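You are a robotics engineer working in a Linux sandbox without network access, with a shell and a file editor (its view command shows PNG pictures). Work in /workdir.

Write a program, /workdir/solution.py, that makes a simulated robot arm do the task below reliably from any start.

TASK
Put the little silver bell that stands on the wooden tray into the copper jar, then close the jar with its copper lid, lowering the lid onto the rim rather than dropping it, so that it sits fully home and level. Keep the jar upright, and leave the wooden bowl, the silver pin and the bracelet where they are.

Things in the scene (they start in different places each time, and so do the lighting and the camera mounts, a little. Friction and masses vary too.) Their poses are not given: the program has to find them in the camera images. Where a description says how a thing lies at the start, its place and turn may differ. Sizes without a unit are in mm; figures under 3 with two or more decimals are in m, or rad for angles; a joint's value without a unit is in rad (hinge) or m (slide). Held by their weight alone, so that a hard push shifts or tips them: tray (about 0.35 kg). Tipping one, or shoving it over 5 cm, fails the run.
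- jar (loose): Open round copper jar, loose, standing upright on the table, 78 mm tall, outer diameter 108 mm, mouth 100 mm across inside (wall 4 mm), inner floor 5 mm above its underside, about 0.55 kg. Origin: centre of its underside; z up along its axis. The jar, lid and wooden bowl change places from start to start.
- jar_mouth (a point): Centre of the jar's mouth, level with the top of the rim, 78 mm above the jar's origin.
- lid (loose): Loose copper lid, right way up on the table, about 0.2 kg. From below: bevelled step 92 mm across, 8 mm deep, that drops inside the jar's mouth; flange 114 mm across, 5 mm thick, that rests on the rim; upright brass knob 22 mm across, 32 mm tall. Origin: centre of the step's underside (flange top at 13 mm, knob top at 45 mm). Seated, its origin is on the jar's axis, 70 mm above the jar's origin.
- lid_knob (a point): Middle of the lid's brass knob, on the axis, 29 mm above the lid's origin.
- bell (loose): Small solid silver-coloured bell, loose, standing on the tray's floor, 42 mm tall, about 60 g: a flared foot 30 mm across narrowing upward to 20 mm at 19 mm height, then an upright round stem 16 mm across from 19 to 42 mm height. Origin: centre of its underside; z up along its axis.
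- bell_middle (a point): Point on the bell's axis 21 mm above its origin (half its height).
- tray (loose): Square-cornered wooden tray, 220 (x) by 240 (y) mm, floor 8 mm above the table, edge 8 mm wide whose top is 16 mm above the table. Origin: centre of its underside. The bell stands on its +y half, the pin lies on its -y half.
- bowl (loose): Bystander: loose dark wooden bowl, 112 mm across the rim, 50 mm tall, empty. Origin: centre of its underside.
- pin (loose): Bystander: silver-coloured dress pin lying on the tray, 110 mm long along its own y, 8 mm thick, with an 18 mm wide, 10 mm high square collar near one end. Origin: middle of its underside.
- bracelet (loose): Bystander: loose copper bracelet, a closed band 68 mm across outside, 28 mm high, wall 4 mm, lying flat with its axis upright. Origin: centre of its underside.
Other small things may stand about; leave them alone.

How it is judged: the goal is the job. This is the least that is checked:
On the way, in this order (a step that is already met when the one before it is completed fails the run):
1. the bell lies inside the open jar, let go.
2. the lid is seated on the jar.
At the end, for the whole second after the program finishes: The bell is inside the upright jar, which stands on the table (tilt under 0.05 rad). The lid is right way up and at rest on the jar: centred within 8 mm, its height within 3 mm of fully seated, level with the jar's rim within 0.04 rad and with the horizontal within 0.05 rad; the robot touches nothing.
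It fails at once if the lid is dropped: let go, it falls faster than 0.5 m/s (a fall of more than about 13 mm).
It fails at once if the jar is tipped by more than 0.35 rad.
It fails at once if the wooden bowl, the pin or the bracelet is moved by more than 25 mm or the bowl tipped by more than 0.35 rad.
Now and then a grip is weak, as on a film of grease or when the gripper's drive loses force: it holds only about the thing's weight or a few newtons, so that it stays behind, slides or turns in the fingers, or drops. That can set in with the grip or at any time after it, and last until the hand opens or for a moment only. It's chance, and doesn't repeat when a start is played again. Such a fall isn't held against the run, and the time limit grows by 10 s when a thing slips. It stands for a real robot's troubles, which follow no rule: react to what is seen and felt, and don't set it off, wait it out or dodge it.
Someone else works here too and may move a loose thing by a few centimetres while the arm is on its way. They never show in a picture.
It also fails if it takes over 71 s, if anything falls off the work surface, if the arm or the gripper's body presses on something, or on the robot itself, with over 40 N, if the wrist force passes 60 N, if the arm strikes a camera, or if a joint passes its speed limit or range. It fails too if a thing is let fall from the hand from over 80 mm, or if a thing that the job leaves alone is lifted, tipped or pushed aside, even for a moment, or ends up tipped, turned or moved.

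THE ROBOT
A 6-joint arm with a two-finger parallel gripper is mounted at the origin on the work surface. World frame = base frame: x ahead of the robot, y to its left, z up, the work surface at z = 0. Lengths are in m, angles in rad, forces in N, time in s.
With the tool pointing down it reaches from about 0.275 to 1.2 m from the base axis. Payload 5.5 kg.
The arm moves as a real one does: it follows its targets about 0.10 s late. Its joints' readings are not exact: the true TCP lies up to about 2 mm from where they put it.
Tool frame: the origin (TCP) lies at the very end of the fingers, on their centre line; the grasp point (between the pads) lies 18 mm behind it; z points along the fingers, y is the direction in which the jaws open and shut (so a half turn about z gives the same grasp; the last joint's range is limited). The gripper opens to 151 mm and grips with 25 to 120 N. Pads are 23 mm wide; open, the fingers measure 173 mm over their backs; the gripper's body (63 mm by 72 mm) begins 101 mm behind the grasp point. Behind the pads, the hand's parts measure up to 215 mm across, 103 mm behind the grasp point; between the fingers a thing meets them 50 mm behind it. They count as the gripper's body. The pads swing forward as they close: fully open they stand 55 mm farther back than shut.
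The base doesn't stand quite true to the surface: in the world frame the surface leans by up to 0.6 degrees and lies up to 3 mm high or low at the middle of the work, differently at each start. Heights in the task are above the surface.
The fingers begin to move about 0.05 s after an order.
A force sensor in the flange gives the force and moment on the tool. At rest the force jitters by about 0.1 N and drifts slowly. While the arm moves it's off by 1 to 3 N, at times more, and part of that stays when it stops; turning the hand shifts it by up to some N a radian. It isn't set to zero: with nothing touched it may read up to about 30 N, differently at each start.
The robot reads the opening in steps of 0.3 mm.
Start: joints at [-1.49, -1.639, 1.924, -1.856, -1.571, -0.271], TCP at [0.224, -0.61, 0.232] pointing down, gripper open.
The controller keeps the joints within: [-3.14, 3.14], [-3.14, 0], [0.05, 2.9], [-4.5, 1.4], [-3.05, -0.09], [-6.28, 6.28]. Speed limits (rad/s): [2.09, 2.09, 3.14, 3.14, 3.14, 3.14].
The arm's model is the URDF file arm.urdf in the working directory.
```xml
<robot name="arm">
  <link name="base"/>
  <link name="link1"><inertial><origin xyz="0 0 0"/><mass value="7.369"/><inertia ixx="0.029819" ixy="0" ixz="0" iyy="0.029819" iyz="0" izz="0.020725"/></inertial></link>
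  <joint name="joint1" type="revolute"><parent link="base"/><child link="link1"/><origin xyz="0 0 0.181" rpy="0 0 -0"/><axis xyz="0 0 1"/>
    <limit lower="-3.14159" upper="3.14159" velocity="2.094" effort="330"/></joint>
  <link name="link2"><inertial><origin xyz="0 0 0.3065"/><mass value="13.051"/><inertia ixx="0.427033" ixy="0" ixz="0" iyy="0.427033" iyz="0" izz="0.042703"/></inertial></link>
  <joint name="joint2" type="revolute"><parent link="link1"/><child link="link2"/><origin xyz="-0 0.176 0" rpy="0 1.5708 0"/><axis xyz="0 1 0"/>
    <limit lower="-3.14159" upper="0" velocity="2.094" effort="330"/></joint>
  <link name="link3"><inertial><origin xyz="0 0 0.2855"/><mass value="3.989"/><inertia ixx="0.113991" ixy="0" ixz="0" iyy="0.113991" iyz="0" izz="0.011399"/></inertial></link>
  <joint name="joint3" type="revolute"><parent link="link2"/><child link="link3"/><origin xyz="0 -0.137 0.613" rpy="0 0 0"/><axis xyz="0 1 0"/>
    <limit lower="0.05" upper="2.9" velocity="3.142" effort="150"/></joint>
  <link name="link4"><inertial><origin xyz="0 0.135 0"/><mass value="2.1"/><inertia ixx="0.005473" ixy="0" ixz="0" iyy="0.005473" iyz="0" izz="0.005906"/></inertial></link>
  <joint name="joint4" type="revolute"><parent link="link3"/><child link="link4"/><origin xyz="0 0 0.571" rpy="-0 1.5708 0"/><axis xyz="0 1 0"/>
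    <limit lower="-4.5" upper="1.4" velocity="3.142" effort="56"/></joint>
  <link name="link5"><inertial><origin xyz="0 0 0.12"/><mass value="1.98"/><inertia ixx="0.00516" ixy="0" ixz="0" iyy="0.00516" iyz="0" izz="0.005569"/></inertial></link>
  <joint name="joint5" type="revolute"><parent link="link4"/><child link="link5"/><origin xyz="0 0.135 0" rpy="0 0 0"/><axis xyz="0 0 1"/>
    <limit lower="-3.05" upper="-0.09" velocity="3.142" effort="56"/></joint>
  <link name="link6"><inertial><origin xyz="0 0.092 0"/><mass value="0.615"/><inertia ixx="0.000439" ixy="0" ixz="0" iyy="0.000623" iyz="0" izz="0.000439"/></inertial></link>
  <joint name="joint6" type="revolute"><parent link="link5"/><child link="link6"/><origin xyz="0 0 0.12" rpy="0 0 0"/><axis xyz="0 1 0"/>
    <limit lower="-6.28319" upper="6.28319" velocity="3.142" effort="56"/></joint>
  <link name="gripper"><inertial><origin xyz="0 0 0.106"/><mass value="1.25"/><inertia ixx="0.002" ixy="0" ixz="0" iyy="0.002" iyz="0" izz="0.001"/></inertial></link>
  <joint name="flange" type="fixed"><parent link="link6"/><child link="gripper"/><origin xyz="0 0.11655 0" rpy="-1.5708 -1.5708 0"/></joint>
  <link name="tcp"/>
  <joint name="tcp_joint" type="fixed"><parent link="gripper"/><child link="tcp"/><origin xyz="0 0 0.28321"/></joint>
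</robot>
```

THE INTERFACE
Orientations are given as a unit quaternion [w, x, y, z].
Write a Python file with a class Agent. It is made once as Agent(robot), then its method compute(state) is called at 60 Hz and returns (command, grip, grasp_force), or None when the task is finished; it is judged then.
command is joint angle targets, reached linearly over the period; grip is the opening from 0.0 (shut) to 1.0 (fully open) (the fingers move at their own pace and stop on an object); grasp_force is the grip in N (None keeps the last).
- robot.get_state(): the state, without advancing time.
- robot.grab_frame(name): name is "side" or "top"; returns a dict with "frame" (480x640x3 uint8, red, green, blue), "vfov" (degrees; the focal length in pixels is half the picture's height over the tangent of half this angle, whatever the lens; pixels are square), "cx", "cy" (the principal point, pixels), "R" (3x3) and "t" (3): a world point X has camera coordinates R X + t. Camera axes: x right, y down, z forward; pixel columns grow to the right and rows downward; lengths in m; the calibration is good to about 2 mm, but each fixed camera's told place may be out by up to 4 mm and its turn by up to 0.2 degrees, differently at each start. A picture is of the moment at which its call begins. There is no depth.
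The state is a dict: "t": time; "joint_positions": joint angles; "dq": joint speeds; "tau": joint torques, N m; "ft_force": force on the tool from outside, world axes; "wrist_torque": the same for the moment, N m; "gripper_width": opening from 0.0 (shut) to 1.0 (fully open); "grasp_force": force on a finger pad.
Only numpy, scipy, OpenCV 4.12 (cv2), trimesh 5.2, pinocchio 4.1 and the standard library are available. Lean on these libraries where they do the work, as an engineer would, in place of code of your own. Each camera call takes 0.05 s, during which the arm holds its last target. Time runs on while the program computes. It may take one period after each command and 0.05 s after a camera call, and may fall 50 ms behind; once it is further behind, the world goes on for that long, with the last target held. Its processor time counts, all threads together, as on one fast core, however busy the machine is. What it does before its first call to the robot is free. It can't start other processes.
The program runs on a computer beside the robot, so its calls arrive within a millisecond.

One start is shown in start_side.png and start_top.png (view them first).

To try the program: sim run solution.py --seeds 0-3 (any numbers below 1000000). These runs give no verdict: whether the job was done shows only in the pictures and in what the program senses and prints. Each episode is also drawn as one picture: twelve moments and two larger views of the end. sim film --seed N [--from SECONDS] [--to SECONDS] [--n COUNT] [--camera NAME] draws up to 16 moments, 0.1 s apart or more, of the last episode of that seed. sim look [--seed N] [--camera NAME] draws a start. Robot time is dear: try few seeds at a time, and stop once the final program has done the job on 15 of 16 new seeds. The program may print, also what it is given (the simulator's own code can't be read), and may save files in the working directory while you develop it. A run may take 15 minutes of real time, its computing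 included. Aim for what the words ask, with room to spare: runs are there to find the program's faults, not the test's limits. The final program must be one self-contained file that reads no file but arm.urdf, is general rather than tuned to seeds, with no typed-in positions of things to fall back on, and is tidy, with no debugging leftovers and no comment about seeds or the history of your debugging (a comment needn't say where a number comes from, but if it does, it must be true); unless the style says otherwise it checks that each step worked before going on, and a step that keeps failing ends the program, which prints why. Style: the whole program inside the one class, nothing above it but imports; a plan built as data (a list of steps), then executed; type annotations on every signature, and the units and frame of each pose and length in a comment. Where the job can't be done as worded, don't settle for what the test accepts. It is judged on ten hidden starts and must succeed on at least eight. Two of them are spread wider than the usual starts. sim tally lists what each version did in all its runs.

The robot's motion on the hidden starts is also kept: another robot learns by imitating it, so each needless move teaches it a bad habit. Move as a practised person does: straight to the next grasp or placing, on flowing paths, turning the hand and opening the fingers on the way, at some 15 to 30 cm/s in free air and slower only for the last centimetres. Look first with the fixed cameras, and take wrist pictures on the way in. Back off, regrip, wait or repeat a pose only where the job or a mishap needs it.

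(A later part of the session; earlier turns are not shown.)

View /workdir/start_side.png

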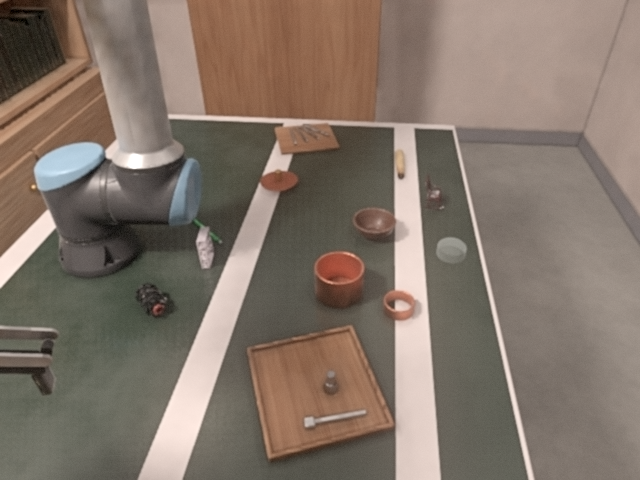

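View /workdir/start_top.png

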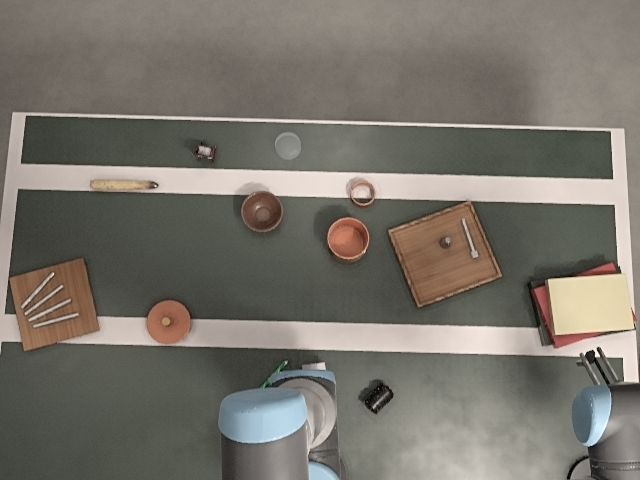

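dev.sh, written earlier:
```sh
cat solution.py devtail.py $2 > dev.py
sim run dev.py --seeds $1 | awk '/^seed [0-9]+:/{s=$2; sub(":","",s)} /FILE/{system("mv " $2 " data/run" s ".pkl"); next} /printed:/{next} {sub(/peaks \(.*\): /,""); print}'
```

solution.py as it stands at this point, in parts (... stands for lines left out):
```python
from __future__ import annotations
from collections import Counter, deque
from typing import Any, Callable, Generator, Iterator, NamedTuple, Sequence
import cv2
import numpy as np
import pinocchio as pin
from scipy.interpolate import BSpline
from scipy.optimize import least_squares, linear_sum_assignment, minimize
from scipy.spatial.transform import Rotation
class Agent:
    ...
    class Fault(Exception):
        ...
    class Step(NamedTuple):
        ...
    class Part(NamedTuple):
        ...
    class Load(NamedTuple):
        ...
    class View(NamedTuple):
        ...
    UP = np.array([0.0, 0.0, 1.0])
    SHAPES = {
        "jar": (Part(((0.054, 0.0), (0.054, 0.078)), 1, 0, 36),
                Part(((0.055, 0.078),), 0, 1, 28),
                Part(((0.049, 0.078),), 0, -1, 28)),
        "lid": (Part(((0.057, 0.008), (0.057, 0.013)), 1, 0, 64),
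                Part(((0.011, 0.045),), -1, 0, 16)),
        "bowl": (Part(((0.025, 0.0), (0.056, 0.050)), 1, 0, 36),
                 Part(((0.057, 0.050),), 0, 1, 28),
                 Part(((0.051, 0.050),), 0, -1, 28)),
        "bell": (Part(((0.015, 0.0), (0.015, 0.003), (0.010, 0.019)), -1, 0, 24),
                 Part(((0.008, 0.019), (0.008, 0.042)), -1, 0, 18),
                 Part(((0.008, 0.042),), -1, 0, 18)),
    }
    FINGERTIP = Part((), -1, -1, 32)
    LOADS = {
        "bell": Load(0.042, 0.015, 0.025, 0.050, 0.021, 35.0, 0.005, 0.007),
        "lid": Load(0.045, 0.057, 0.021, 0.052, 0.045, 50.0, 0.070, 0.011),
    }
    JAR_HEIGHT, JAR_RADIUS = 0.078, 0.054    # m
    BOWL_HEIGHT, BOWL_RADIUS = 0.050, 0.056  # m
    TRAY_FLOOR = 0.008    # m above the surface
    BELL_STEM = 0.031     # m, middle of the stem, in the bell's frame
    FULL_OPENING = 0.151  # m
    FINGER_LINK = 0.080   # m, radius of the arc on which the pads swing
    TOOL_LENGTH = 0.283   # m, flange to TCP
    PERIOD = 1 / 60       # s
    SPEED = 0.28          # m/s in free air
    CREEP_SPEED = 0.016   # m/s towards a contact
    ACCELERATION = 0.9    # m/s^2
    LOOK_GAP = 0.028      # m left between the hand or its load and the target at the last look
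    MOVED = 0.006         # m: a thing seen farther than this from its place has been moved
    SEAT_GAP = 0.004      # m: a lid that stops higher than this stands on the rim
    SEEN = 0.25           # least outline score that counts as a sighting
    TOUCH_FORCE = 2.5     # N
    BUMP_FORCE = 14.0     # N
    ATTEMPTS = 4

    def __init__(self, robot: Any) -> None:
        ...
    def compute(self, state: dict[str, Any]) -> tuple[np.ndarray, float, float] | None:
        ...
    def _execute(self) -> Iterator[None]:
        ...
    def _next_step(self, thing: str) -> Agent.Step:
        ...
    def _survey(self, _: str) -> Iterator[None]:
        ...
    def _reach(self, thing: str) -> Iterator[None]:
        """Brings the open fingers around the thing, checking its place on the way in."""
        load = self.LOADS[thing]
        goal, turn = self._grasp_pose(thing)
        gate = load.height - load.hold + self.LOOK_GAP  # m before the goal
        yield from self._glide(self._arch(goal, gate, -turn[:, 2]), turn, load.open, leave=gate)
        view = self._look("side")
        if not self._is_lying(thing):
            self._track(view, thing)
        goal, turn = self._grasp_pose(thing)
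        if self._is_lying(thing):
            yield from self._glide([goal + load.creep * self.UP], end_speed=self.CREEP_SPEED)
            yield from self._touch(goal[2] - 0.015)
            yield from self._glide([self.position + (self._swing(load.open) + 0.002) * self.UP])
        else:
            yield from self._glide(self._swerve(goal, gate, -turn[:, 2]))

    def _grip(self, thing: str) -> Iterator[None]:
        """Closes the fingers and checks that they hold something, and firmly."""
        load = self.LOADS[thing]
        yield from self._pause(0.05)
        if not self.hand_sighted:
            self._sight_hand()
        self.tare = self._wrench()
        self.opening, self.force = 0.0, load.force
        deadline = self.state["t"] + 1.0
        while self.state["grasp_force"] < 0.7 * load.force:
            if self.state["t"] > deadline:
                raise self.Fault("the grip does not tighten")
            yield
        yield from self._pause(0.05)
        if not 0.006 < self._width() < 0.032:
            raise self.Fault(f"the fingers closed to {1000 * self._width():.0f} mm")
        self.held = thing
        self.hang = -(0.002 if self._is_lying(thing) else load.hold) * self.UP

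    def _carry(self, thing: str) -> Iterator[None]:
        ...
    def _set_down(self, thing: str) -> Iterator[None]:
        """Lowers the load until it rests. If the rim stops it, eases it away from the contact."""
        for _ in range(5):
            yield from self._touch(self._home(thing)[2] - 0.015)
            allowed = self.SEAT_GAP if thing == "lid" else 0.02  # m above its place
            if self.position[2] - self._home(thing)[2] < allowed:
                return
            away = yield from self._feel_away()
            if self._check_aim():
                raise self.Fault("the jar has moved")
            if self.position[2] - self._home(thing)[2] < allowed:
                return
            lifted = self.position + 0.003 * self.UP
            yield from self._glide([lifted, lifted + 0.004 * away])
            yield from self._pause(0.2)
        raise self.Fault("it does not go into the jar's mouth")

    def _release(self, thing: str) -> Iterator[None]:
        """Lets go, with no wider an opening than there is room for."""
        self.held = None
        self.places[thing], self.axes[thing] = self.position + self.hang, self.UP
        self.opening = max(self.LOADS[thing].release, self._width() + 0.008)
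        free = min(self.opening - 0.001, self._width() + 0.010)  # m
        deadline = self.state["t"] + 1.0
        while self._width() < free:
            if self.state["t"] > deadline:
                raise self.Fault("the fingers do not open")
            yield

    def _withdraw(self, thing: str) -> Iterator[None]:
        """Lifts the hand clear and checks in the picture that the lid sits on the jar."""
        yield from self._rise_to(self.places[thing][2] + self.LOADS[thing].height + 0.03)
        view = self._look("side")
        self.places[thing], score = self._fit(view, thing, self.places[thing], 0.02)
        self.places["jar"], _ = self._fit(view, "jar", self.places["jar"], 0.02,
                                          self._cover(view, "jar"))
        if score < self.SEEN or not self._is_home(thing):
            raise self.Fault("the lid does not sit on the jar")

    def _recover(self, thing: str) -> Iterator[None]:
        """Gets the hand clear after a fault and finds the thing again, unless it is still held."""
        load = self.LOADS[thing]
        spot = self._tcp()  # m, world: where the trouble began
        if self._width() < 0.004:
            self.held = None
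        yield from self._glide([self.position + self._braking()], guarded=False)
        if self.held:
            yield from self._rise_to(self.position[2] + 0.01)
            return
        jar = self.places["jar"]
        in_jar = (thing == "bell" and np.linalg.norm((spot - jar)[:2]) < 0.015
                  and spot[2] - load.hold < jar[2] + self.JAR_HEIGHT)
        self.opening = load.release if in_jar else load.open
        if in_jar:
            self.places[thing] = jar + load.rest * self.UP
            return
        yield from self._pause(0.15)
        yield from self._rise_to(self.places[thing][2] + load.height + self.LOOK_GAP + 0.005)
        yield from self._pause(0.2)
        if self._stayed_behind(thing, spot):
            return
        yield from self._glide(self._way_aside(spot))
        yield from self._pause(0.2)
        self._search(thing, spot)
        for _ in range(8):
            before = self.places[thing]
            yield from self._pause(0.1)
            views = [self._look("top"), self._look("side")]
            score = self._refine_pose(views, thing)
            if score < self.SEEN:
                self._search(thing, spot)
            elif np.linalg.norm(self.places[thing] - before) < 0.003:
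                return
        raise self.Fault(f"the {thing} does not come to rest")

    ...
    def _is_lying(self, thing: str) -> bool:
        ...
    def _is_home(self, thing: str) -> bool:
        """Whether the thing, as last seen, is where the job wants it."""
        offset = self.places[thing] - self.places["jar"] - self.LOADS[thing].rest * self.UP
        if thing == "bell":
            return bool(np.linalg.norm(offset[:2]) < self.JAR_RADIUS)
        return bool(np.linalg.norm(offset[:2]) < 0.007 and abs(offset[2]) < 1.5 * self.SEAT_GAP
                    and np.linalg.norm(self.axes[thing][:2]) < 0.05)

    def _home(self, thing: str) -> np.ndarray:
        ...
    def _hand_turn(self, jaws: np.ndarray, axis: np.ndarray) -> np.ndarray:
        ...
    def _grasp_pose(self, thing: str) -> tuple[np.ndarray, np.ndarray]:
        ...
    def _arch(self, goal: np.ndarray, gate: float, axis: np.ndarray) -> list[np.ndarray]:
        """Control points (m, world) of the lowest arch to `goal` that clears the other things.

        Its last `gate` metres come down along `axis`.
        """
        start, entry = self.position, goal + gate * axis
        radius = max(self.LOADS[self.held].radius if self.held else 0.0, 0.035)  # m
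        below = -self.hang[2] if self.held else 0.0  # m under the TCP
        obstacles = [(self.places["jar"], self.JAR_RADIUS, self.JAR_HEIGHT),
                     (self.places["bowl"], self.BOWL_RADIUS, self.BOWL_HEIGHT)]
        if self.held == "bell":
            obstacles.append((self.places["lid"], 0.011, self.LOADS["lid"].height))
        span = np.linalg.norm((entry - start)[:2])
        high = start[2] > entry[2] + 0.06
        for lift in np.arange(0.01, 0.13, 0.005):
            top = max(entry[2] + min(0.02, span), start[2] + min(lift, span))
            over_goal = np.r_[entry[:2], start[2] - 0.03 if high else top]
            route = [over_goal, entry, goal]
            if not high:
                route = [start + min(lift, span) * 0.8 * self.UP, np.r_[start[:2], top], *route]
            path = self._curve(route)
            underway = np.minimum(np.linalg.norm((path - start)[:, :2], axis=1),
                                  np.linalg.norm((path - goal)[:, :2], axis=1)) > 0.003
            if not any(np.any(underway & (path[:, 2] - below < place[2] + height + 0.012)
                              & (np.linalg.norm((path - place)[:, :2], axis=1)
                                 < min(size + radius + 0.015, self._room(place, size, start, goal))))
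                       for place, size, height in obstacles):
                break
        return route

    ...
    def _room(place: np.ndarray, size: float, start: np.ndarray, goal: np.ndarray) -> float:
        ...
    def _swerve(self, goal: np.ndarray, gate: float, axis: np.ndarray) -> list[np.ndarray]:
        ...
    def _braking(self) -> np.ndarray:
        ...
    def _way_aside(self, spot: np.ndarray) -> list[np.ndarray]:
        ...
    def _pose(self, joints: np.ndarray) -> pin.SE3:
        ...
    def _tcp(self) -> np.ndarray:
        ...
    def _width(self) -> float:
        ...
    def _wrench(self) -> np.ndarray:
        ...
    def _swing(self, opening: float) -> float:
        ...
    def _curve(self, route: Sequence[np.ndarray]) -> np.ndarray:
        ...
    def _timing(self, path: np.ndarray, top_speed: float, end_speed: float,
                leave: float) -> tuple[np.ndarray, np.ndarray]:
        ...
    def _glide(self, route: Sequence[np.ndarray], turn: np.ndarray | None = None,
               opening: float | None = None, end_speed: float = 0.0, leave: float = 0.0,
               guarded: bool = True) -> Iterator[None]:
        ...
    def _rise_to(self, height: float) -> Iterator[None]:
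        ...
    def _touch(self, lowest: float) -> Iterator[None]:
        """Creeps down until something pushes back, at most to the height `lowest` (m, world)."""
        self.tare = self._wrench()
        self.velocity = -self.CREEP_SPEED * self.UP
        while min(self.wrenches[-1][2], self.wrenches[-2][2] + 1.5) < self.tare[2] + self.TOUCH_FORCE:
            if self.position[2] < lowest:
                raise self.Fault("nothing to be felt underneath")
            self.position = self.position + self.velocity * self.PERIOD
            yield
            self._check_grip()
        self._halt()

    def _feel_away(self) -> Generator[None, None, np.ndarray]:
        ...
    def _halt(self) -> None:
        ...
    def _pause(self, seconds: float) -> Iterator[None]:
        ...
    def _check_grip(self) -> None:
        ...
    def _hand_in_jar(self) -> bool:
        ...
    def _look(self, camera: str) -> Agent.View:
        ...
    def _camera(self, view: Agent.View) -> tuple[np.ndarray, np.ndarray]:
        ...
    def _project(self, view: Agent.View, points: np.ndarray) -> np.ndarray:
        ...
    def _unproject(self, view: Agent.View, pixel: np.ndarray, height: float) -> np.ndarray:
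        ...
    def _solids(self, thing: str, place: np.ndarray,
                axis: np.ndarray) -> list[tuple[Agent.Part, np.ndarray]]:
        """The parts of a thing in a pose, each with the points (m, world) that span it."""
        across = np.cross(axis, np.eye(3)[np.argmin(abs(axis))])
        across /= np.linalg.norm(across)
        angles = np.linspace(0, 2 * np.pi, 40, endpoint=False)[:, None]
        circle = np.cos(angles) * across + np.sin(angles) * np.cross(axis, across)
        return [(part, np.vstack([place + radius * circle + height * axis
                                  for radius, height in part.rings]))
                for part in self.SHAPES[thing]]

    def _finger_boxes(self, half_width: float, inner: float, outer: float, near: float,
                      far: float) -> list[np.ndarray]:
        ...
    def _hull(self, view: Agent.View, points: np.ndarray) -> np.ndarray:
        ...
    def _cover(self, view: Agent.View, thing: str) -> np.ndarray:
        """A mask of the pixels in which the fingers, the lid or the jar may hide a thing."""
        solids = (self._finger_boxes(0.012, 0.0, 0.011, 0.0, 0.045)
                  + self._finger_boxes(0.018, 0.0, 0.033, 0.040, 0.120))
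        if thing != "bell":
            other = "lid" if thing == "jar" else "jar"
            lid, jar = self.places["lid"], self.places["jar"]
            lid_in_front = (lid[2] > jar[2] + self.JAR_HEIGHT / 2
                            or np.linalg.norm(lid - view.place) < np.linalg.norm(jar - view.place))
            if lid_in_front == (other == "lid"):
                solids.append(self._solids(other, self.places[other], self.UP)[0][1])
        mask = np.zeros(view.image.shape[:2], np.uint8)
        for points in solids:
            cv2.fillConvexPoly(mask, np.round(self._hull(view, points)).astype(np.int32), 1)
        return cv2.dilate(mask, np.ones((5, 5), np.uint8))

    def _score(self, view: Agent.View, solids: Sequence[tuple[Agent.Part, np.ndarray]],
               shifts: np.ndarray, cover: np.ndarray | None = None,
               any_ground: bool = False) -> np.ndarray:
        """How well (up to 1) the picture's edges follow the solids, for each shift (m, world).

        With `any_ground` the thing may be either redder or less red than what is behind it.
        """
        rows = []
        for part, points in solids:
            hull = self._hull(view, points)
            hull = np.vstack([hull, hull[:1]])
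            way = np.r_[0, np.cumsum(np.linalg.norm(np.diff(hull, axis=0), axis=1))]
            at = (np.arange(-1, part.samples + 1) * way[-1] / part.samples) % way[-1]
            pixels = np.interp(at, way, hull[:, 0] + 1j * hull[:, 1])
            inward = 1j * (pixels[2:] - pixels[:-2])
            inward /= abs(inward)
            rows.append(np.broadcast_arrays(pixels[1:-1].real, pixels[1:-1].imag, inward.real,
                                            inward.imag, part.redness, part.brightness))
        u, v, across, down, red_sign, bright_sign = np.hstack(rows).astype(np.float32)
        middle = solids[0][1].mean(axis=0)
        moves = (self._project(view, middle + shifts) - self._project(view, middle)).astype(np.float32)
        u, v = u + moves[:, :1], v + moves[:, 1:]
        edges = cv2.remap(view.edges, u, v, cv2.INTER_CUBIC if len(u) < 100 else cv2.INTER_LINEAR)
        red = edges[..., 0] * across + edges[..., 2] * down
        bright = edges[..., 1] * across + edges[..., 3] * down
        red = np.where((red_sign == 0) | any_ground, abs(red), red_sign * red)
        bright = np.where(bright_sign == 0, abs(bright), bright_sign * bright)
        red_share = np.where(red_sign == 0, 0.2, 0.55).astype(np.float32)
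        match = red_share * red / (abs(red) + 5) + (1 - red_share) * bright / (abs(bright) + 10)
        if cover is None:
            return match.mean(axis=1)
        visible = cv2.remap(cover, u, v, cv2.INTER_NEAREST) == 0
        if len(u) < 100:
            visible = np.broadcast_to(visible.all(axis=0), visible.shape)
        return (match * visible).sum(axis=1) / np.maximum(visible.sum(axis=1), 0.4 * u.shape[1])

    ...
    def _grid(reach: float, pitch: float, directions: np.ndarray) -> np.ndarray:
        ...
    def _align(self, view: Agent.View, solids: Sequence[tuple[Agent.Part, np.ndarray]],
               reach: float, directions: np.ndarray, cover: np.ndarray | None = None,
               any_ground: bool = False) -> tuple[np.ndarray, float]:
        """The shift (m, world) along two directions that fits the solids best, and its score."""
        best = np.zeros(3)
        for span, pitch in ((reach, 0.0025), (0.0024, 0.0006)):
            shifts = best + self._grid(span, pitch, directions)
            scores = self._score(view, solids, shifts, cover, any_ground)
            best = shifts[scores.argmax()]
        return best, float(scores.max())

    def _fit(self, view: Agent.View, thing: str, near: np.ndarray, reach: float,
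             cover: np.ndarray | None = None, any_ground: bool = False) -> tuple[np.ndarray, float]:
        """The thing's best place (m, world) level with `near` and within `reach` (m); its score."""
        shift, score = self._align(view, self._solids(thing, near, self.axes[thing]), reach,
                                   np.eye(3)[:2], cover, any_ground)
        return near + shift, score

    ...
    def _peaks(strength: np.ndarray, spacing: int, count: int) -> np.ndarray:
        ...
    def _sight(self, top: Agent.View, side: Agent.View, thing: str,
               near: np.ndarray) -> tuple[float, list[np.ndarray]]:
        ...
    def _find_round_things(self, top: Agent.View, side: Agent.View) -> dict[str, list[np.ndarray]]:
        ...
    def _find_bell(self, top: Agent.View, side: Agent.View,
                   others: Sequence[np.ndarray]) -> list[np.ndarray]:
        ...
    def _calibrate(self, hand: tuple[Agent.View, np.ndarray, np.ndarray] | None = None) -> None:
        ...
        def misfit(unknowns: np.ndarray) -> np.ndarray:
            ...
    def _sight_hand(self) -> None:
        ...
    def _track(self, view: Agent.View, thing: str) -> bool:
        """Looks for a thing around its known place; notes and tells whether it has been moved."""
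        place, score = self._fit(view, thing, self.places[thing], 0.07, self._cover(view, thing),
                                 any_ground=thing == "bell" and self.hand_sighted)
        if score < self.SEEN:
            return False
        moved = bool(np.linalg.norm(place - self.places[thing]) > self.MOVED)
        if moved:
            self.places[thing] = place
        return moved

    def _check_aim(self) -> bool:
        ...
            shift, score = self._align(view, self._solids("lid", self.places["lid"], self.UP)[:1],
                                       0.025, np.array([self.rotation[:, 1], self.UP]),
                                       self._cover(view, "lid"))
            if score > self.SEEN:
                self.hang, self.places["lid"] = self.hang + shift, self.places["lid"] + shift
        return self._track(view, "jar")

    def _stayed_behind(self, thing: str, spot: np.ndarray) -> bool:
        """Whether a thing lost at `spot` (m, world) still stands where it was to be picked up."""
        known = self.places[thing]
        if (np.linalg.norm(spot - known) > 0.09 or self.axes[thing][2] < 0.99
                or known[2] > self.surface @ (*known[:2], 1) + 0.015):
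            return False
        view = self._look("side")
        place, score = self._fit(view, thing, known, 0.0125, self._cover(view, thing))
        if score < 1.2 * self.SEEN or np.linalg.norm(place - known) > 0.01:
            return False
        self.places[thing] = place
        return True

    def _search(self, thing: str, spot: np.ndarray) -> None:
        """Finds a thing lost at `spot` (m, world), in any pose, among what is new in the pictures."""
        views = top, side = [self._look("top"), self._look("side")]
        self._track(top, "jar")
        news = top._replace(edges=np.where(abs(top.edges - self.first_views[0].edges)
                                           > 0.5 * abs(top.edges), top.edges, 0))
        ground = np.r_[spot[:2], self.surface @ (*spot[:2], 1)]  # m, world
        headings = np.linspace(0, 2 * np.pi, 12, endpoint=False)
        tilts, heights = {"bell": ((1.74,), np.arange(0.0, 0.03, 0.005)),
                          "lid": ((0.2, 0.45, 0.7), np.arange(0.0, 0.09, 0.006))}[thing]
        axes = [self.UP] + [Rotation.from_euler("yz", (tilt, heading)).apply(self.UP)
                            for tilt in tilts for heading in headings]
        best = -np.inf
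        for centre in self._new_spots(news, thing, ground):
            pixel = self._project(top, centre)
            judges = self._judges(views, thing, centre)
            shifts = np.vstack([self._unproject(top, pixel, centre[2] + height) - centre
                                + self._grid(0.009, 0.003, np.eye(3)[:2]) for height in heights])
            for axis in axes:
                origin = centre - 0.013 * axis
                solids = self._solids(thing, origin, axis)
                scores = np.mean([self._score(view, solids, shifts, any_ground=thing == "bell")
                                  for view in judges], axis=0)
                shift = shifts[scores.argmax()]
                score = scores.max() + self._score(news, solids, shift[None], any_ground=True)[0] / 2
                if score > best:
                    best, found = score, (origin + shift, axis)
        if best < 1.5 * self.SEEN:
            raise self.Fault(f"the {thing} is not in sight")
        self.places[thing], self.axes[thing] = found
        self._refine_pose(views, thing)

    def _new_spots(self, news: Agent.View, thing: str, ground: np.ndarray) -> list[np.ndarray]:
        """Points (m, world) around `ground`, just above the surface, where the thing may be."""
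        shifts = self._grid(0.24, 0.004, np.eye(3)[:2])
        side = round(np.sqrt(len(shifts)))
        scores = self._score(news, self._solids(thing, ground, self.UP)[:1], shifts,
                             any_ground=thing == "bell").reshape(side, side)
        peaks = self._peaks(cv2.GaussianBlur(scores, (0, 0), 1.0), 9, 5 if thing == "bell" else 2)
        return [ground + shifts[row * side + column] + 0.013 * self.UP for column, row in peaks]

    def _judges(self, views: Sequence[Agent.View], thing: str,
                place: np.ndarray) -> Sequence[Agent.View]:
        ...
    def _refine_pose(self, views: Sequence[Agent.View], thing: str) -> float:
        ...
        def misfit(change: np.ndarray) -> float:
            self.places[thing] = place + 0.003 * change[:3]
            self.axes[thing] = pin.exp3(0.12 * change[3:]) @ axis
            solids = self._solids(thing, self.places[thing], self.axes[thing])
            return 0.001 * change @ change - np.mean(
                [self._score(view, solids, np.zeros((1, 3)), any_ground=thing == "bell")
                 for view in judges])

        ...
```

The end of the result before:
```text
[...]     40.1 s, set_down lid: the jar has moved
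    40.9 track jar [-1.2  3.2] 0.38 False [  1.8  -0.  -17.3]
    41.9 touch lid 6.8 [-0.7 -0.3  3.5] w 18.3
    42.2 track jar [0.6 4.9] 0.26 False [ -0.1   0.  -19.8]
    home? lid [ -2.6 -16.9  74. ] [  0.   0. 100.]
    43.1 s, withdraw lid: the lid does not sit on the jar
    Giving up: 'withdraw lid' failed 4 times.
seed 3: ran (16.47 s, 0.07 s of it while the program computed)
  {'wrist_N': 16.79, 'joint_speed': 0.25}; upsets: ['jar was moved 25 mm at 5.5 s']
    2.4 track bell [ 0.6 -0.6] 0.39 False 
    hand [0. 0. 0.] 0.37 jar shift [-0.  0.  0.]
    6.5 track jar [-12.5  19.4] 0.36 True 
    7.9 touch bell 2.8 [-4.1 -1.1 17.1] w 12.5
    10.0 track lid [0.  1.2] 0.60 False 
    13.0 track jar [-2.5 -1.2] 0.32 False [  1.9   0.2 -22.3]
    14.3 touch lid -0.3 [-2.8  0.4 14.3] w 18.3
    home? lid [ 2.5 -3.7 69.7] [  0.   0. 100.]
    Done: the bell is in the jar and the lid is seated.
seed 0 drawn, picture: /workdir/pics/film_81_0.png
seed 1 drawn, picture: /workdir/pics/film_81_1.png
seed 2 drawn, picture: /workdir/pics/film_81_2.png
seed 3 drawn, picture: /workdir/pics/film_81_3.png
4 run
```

```bash
cd /workdir; cat > show.py <<'E'
import pickle,sys,cv2,numpy as np
from solution import Agent
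class R:
    def get_state(s): return s.st
    def grab_frame(s,n): return s.f
def load(seed):
    log,fr,fin=pickle.load(open(f'data/run{seed}.pkl','rb')); return log,fr,fin
def setup(fr,i):
    r=R(); a=Agent(r); n,r.f,r.st,pl,ax,ce,a.held,a.hang=fr[i]; a.places,a.axes,a.camera_errors=dict(pl),dict(ax),ce
    v=a._look(n); a.rotation=a._pose(r.st['joint_positions']).rotation.copy(); return a,v
if __name__=='__main__':
  t=[]
  for seed in sys.argv[1].split(','):
    log,fr,fin=load(seed)
    for i in eval('list(range(len(fr)))['+sys.argv[2]+']'):
        a,v=setup(fr,i); pl,ax=(fr[i+1][3],fr[i+1][4]) if i+1<len(fr) else fin
        c=pl[sys.argv[3]] if len(sys.argv)>3 else a._tcp()-[0,0,.045]; u=a._project(v,c); z=np.linalg.norm(c-v.place)/v.lens[0,0]*1500
        im=cv2.warpAffine(fr[i][1]['frame'],np.array([[z,0,150-z*u[0]],[0,z,160-z*u[1]]]),(300,320),flags=cv2.INTER_CUBIC)[...,::-1].copy()
        for k in ('jar','lid','bell'):
            for p,pts in a._solids(k,pl[k],ax[k]):
                for x in a._hull(v,pts): cv2.circle(im,tuple(np.round((x-u)*z+[150,160]).astype(int).tolist()),1,(0,255,0) if k!='jar' else (255,255,0),-1)
        cv2.putText(im,f"{seed} #{i} {fr[i][2]['t']:.1f}",(5,312),0,.5,(0,255,255)); t.append(im)
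  t+=[0*t[0]]*(-len(t)%6)
  cv2.imwrite('z.png',np.vstack([np.hstack(t[i:i+6]) for i in range(0,len(t),6)]))
E
python3 show.py 0,1,2,3 2:8
```

View /workdir/z.png

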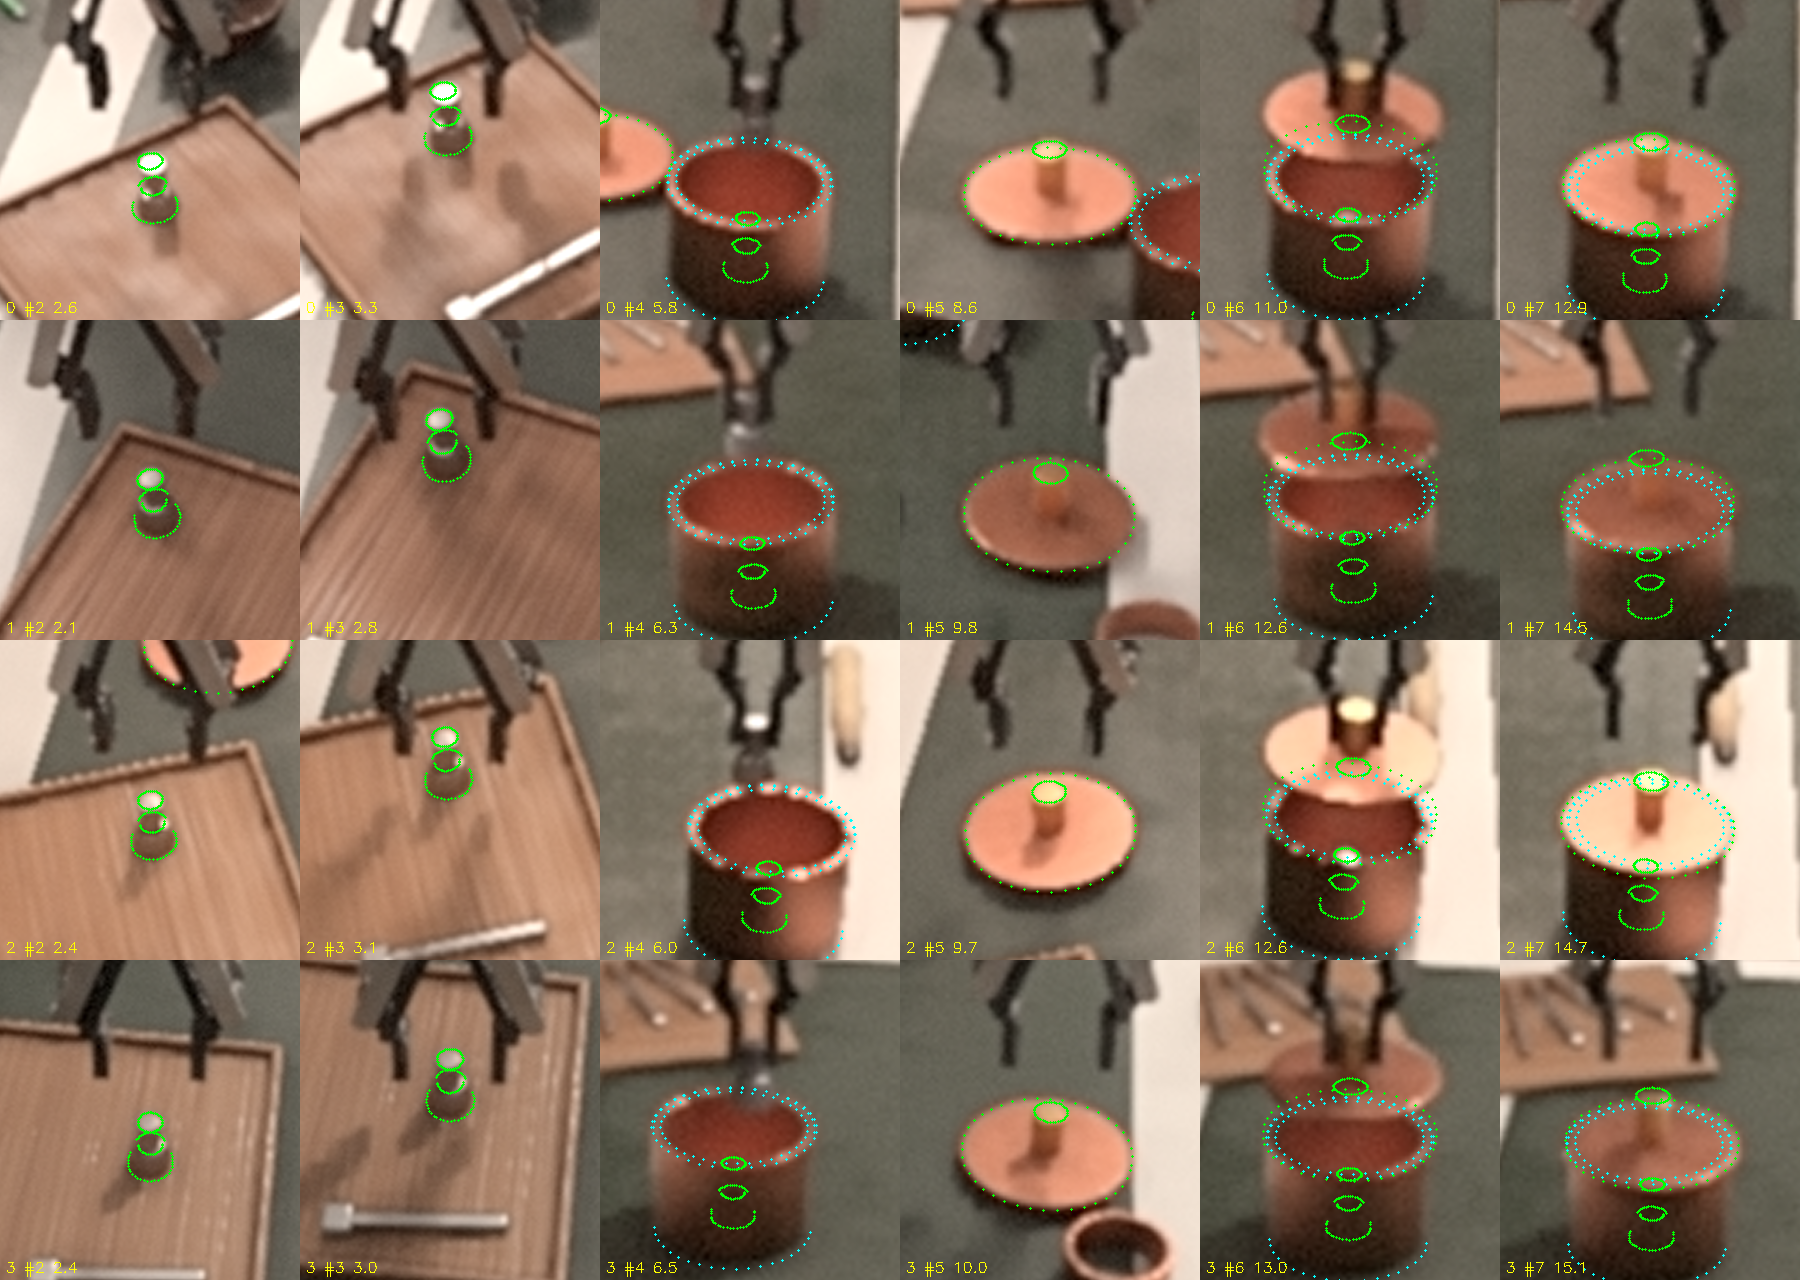

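```bash
cd /workdir; cat > ed.py <<'E'
s=open('solution.py').read()
def R(a,b,n=1):
    global s
    assert s.count(a)==n,(a,s.count(a)); s=s.replace(a,b)
def B(a,b,new):
    global s
    i=s.index(a); j=s.index(b,i); s=s[:i]+new+s[j:]
def W(): open('solution.py','w').write(s)
E
cat > p.py <<'E'
from ed import *
R("CREEP_SPEED = 0.016","CREEP_SPEED = 0.014")
R("MOVED = 0.006 ","MOVED = 0.005 ")
R("SEAT_GAP = 0.004 ","SEAT_GAP = 0.005 ")
R("while min(self.wrenches[-1][2], self.wrenches[-2][2] + 1.5) <","while self.wrenches[-1][2] <")
B('        view = self._look("side")\n        self.places[thing], score = self._fit(view, thing, self.places[thing], 0.02)','    def _recover','''        seat = self.places["jar"] + self.LOADS[thing].rest * self.UP
        self.places[thing], score = self._fit(self._look("side"), thing, seat, 0.02)
        if score < self.SEEN or np.linalg.norm(self.places[thing] - seat) > 0.008:
            raise self.Fault("the lid does not sit on the jar")

''')
R('''< 0.007 and abs(offset[2]) < 1.5 * self.SEAT_GAP
                    and np.linalg.norm(self.axes[thing][:2]) < 0.05)''','''< 0.004 and abs(offset[2]) < self.SEAT_GAP)''')
R('''            yield from self._pause(0.2)
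        raise self.Fault("it does''','''            self.places["jar"] = self.places["jar"] + 0.004 * away
            yield from self._pause(0.2)
        raise self.Fault("it does''')
R('''        deadline = self.state["t"] + 1.0
        while self.state["grasp_force"]''','''        deadline = self.state["t"] + 1.0
        yield
        if thing == "lid":
            place, score = self._fit(self._look("top"), "jar", self.places["jar"], 0.01)
            if score > 1.6 * self.SEEN:
                self.places["jar"] = place
        while self.state["grasp_force"]''')
# ground-dependent polarity
R('''        return [(part, np.vstack([place + radius * circle + height * axis
                                  for radius, height in part.rings]))
                for part in self.SHAPES[thing]]
''','''        parts = self.SHAPES[thing]
        if thing == "bell" and not self._is_reddish(place):
            parts = [part._replace(redness=0) for part in parts]
        return [(part, np.vstack([place + radius * circle + height * axis
                                  for radius, height in part.rings])) for part in parts]

    def _is_reddish(self, place: np.ndarray) -> bool:
        """Whether the ground around a place (m, world) is wood or copper."""
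        top = self.first_views[0]
        column, row = np.clip(self._project(top, place), 10,
                              np.subtract(top.image.shape[1::-1], 10)).astype(int)
        return bool(np.median(top.image[row - 10:row + 10, column - 10:column + 10, 0]) > 6)
''')
R('''cover: np.ndarray | None = None,
               any_ground: bool = False) -> np.ndarray:
        """How well (up to 1) the picture's edges follow the solids, for each shift (m, world).

        With `any_ground` the thing may be either redder or less red than what is behind it.
        """''','''cover: np.ndarray | None = None) -> np.ndarray:
        """How well (up to 1) the picture's edges follow the solids, for each shift (m, world)."""''')
R("(red_sign == 0) | any_ground","red_sign == 0")
R('''reach: float, directions: np.ndarray, cover: np.ndarray | None = None,
               any_ground: bool = False) ->''','''reach: float, directions: np.ndarray,
               cover: np.ndarray | None = None) ->''')
R('''        for span, pitch in ((reach, 0.0025), (0.0024, 0.0006)):''','''        for span, pitch, cost in ((reach, 0.0025, 1.0), (0.0024, 0.0006, 0.0)):  # m, m, per m''')
R('''shifts, cover, any_ground)
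            best = shifts[scores.argmax()]''','''shifts, cover)
            best = shifts[np.argmax(scores - cost * np.linalg.norm(shifts, axis=1))]''')
R("None, any_ground: bool = False)","None)")
R("cover, any_ground)","cover)")
B('        place, score = self._fit(view, thing, self.places[thing], 0.07','    def _stayed','''        place, score = self._fit(view, thing, self.places[thing], 0.07, self._cover(view, thing))
        if score < self.SEEN:
            return False
        shift, jaws = place - self.places[thing], self.upright[:, 1]
        moved = bool(np.linalg.norm(shift) > self.MOVED)
        self.places[thing] = place if moved else self.places[thing] + (shift @ jaws) / 2 * jaws
        return moved

    def _check_aim(self) -> bool:
        """Sees how the lid hangs, if it is held, and tells whether the jar has been moved."""
        view = self._look("side")
        place = self._tcp() + self.hang
        if self.held == "lid":
            shift, score = self._align(view, self._solids("lid", place, self.UP), 0.025,
                                       np.array([self.rotation[:, 1], self.UP]))
            if abs(shift[2]) < self.SEAT_GAP - 0.001:
                shift[2] = 0.0
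            if score > self.SEEN:
                self.hang, place = self.hang + shift, place + shift
        self.places[self.held], self.axes[self.held] = place, self.UP
        return self._track(view, "jar")

''')
R('''        if thing != "bell":
            other''','''        if self.held == "bell":
            solids.append(self._solids("bell", self.places["bell"], self.UP)[0][1])
        if thing != "bell":
            other''')
R('''shifts, any_ground=thing == "bell")
                                  for view in judges], axis=0)''','''shifts) for view in judges], axis=0)''')
R(", any_ground=True)",")")
R('''        scores = self._score(news, self._solids(thing, ground, self.UP)[:1], shifts,
                             any_ground=thing == "bell").reshape(side, side)''','''        part, points = self._solids(thing, ground, self.UP)[0]
        part = part._replace(redness=max(part.redness, 0))
        scores = self._score(news, [(part, points)], shifts).reshape(side, side)''')
R('''np.zeros((1, 3)), any_ground=thing == "bell")
                 for view in judges])''','''np.zeros((1, 3))) for view in judges])''')
W()
E
python3 p.py; sed -i 's/    v=a._look(n); a.rot/    f=r.f; r.f=fr[0][1]; a.first_views=[a._look("top")]; r.f=f\n&/' show.py
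cat >> devtail.py <<'E'
    def _withdraw(s,k):
        try: yield from super()._withdraw(k)
        finally: print('final',s.last[0]*1e3,'%.2f'%s.last[1])
    def _grip(s,k):
        yield from super()._grip(k)
        if k=='lid': print('topjar',s.last[0]*1e3,'%.2f'%s.last[1])
E
bash dev.sh 4-11
```

```text
seed 4: ran (17.29 s, 0.06 s of it while the program computed)
  {'wrist_N': 13.71, 'joint_speed': 0.23}
    2.6 track bell [1.2 0. ] 0.35 False 
    hand [-3.1 -0.5  0. ] 0.41 jar shift [ 2.9  0.5 -0.1]
    4.1 s, carry bell: the bell slipped out of the fingers
    home? bell [ -31.9 -331.3    7.4] [  0.   0. 100.]
    5.3 track bell [-1.2 -1.8] 0.36 False 
    8.4 track jar [-0.6  0. ] 0.43 False 
    10.0 touch bell -1.0 [-0.9  0.5  9.4] w 13.0
    11.4 track lid [0.  0.6] 0.54 False 
    topjar [0.  0.6 0. ] 0.62
    13.7 track jar [1.2 0. ] 0.33 False [ -1.9  -0.1 -21. ]
    15.1 touch lid -0.2 [-0.3 -0.8  2.7] w 18.8
    final [0.  1.9 0. ] 0.46
    Done: the bell is in the jar and the lid is seated.
seed 5: stopped at 18.75 s: the force at the wrist passed 60 N (18.75 s, 0.33 s of it while the program computed)
  {'wrist_N': 69.41, 'joint_speed': 0.39}
    2.7 track bell [0. 0.] 0.40 False 
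    hand [-0.   0.4  0.5] 0.35 jar shift [-0.  -0.3  0.1]
    5.8 track jar [0. 0.] 0.55 False 
    7.1 touch bell 1.1 [-1.8  0.2  6.3] w 12.7
    9.3 track lid [-0.6  1.2] 0.63 False 
    topjar [-0.6 -0.6  0. ] 0.48
    12.4 track jar [1.3 1.8] 0.40 False [ -3.   -0.8 -21. ]
    13.7 touch lid 1.5 [-2.5  0.6 12.1] w 18.6
    final [4.4 3.7 0. ] 0.23
    14.6 s, withdraw lid: the lid does not sit on the jar
    16.9 track jar [ 0.1 -9.9] 0.00 False 
    home? lid [ 7.7 -1.1  0.1] [-3.4  5.2 99.8]
    18.7 track lid [-6.9 -3.7] 0.37 True 
    18.7 s, reach lid: the hand met something
seed 6: ran (15.58 s, 0.07 s of it while the program computed)
  {'wrist_N': 12.39, 'joint_speed': 0.29}
    2.5 track bell [ 0.6 -1.8] 0.38 False 
    hand [-0.8  1.4  2. ] 0.49 jar shift [ 0.7 -1.1 -0.5]
    5.4 track jar [-0.6  0. ] 0.40 False 
    7.0 touch bell -0.8 [-0.5  0.5  9.2] w 13.0
    9.1 track lid [0.  0.6] 0.53 False 
    topjar [ 0.6 -0.6  0. ] 0.55
    12.0 track jar [-1.9  3.7] 0.37 False [ -1.9  -0.2 -21. ]
    13.4 touch lid 0.2 [-3.4  0.2 13.3] w 18.8
    final [0.6 3.7 0. ] 0.47
    Done: the bell is in the jar and the lid is seated.
seed 7: ran (16.28 s, 0.08 s of it while the program computed)
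  {'wrist_N': 10.88, 'joint_speed': 0.3}
    1.9 track bell [ 0.6 -1.8] 0.43 False 
    hand [-2.4 -1.  -1. ] 0.32 jar shift [2.8 1.5 0.2]
    5.7 track jar [-0.6 -0.6] 0.40 False 
    7.3 touch bell -1.2 [-2.8  0.7 12.9] w 13.0
    9.6 track lid [0. 0.] 0.43 False 
    topjar [-1.3 -0.6  0. ] 0.53
    12.8 track jar [1.9 2.4] 0.29 False [ -1.9   0.1 -21. ]
    14.1 touch lid 1.1 [-3.9  0.5 13.3] w 18.3
    final [1.9 3.7 0. ] 0.43
    Done: the bell is in the jar and the lid is seated.
seed 8: ran (17.21 s, 0.07 s of it while the program computed)
  {'wrist_N': 12.25, 'joint_speed': 0.32}; upsets: ['jar was moved 16 mm at 6.2 s']
    2.5 track bell [ 0.6 -3.7] 0.41 False 
    hand [-1.3 -0.2  0. ] 0.40 jar shift [ 1.2  0.2 -0.1]
    6.7 track jar [ 8.8 10. ] 0.33 True 
    8.4 touch bell -1.1 [-0.3 -0.4  3.6] w 13.0
    10.6 track lid [0. 0.] 0.54 False 
    topjar [-0.6  2.5  0. ] 0.50
    13.6 track jar [ 0.  -3.1] 0.33 False [  1.2   0.3 -21. ]
    15.0 touch lid -0.2 [-0.3 -1.3  5.2] w 18.6
    final [-1.8 -0.6  0. ] 0.43
    Done: the bell is in the jar and the lid is seated.
seed 9: ran (24.2 s, 0.08 s of it while the program computed)
  {'wrist_N': 13.73, 'joint_speed': 0.29}; upsets: ['jar was moved 22 mm at 7.9 s']
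    2.7 track bell [ 1.2 -0.6] 0.47 False 
    hand [-0.9  1.9  2.4] 0.33 jar shift [ 0.8 -1.2 -0.6]
    4.2 s, carry bell: the bell slipped out of the fingers
    home? bell [-143.8 -246.     8.3] [  0.   0. 100.]
    5.5 track bell [0.6 0. ] 0.47 False 
    8.4 track jar [-19.4 -10.6] 0.50 True 
    10.1 touch bell -1.5 [-0.2  0.5  8.8] w 13.0
    11.6 track lid [ 0.6 -0.6] 0.57 False 
    topjar [0.6 0.  0. ] 0.53
    14.1 track jar [-1.9  5.6] 0.38 True [ -1.9  -0.2 -21. ]
    14.8 touch lid 8.9 [-0.6 -0.6  2.6] w 18.3
    15.1 track jar [ 2.4 -7.5] 0.34 True [ -2.5  -0.3 -21. ]
    15.1 s, set_down lid: the jar has moved
    15.9 track jar [-2.5  7.4] 0.38 True [ -2.5  -0.3 -21. ]
    16.7 touch lid 8.7 [-0.6 -0.8  3. ] w 18.3
    17.0 track jar [ 1.8 -6.9] 0.32 True [ -2.5  -0.3 -21. ]
    17.0 s, set_down lid: the jar has moved
    17.8 track jar [-1.2  4.9] 0.36 True [ -1.9  -0.2 -21. ]
    18.7 touch lid 6.9 [-0.3 -2.6  3.6] w 18.3
    19.0 track jar [ 1.8 -5.1] 0.21 False [ -1.9  -0.2 -21. ]
    19.6 touch lid 8.9 [-0.6 -0.8  3. ] w 18.3
    19.9 track jar [ 1.3 -5.1] 0.29 True [ -2.5  -0.3 -21. ]
    19.9 s, set_down lid: the jar has moved
    20.7 track jar [-1.2  0.6] 0.36 False [ -1.9  -0.2 -21. ]
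    22.0 touch lid 1.2 [-2.8 -0.8 12.9] w 18.3
    final [-0.6  0.   0. ] 0.59
    Done: the bell is in the jar and the lid is seated.
seed 10: ran (14.66 s, 0.07 s of it while the program computed)
  {'wrist_N': 13.07, 'joint_speed': 0.26}
    2.1 track bell [ 0.6 -1.2] 0.39 False 
    hand [-1.   2.2  2.9] 0.33 jar shift [ 1.  -2.8 -0.8]
    5.7 track jar [ 0.  -0.6] 0.36 False 
    7.1 touch bell 0.3 [-0.7  0.3  4. ] w 13.0
    8.7 track lid [ 0.6 -0.6] 0.49 False 
    topjar [-0.6  0.6  0. ] 0.55
    11.1 track jar [ 0.6 -0.6] 0.29 False [ -0.6  -0.  -21. ]
    12.5 touch lid 0.4 [-2.5 -0.4 12. ] w 18.6
    final [-0.6  0.6  0. ] 0.49
    Done: the bell is in the jar and the lid is seated.
seed 11: ran (15.55 s, 0.08 s of it while the program computed)
  {'wrist_N': 12.34, 'joint_speed': 0.32}
    2.1 track bell [ 0.7 -3.7] 0.38 False 
    hand [-5.9  2.   3.4] 0.39 jar shift [ 5.4 -1.8 -0.5]
    6.0 track jar [-0.6 -1.9] 0.44 False 
    7.7 touch bell -1.3 [-1.3  0.3  3.2] w 12.7
    9.3 track lid [-0.6  1.2] 0.57 False 
    topjar [-0.6  0.   0. ] 0.56
    11.9 track jar [ 0.6 -1.2] 0.39 False [ -0.6  -0.  -21. ]
    13.3 touch lid -0.7 [-3.8 -0.4 13. ] w 18.3
    final [ 0.  -0.6  0. ] 0.53
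    Done: the bell is in the jar and the lid is seated.
seed 4 drawn, picture: /workdir/pics/film_89_4.png
seed 5 drawn, picture: /workdir/pics/film_89_5.png
seed 6 drawn, picture: /workdir/pics/film_89_6.png
seed 7 drawn, picture: /workdir/pics/film_89_7.png
seed 8 drawn, picture: /workdir/pics/film_89_8.png
seed 9 drawn, picture: /workdir/pics/film_89_9.png
seed 10 drawn, picture: /workdir/pics/film_89_10.png
seed 11 drawn, picture: /workdir/pics/film_89_11.png
8 run
```

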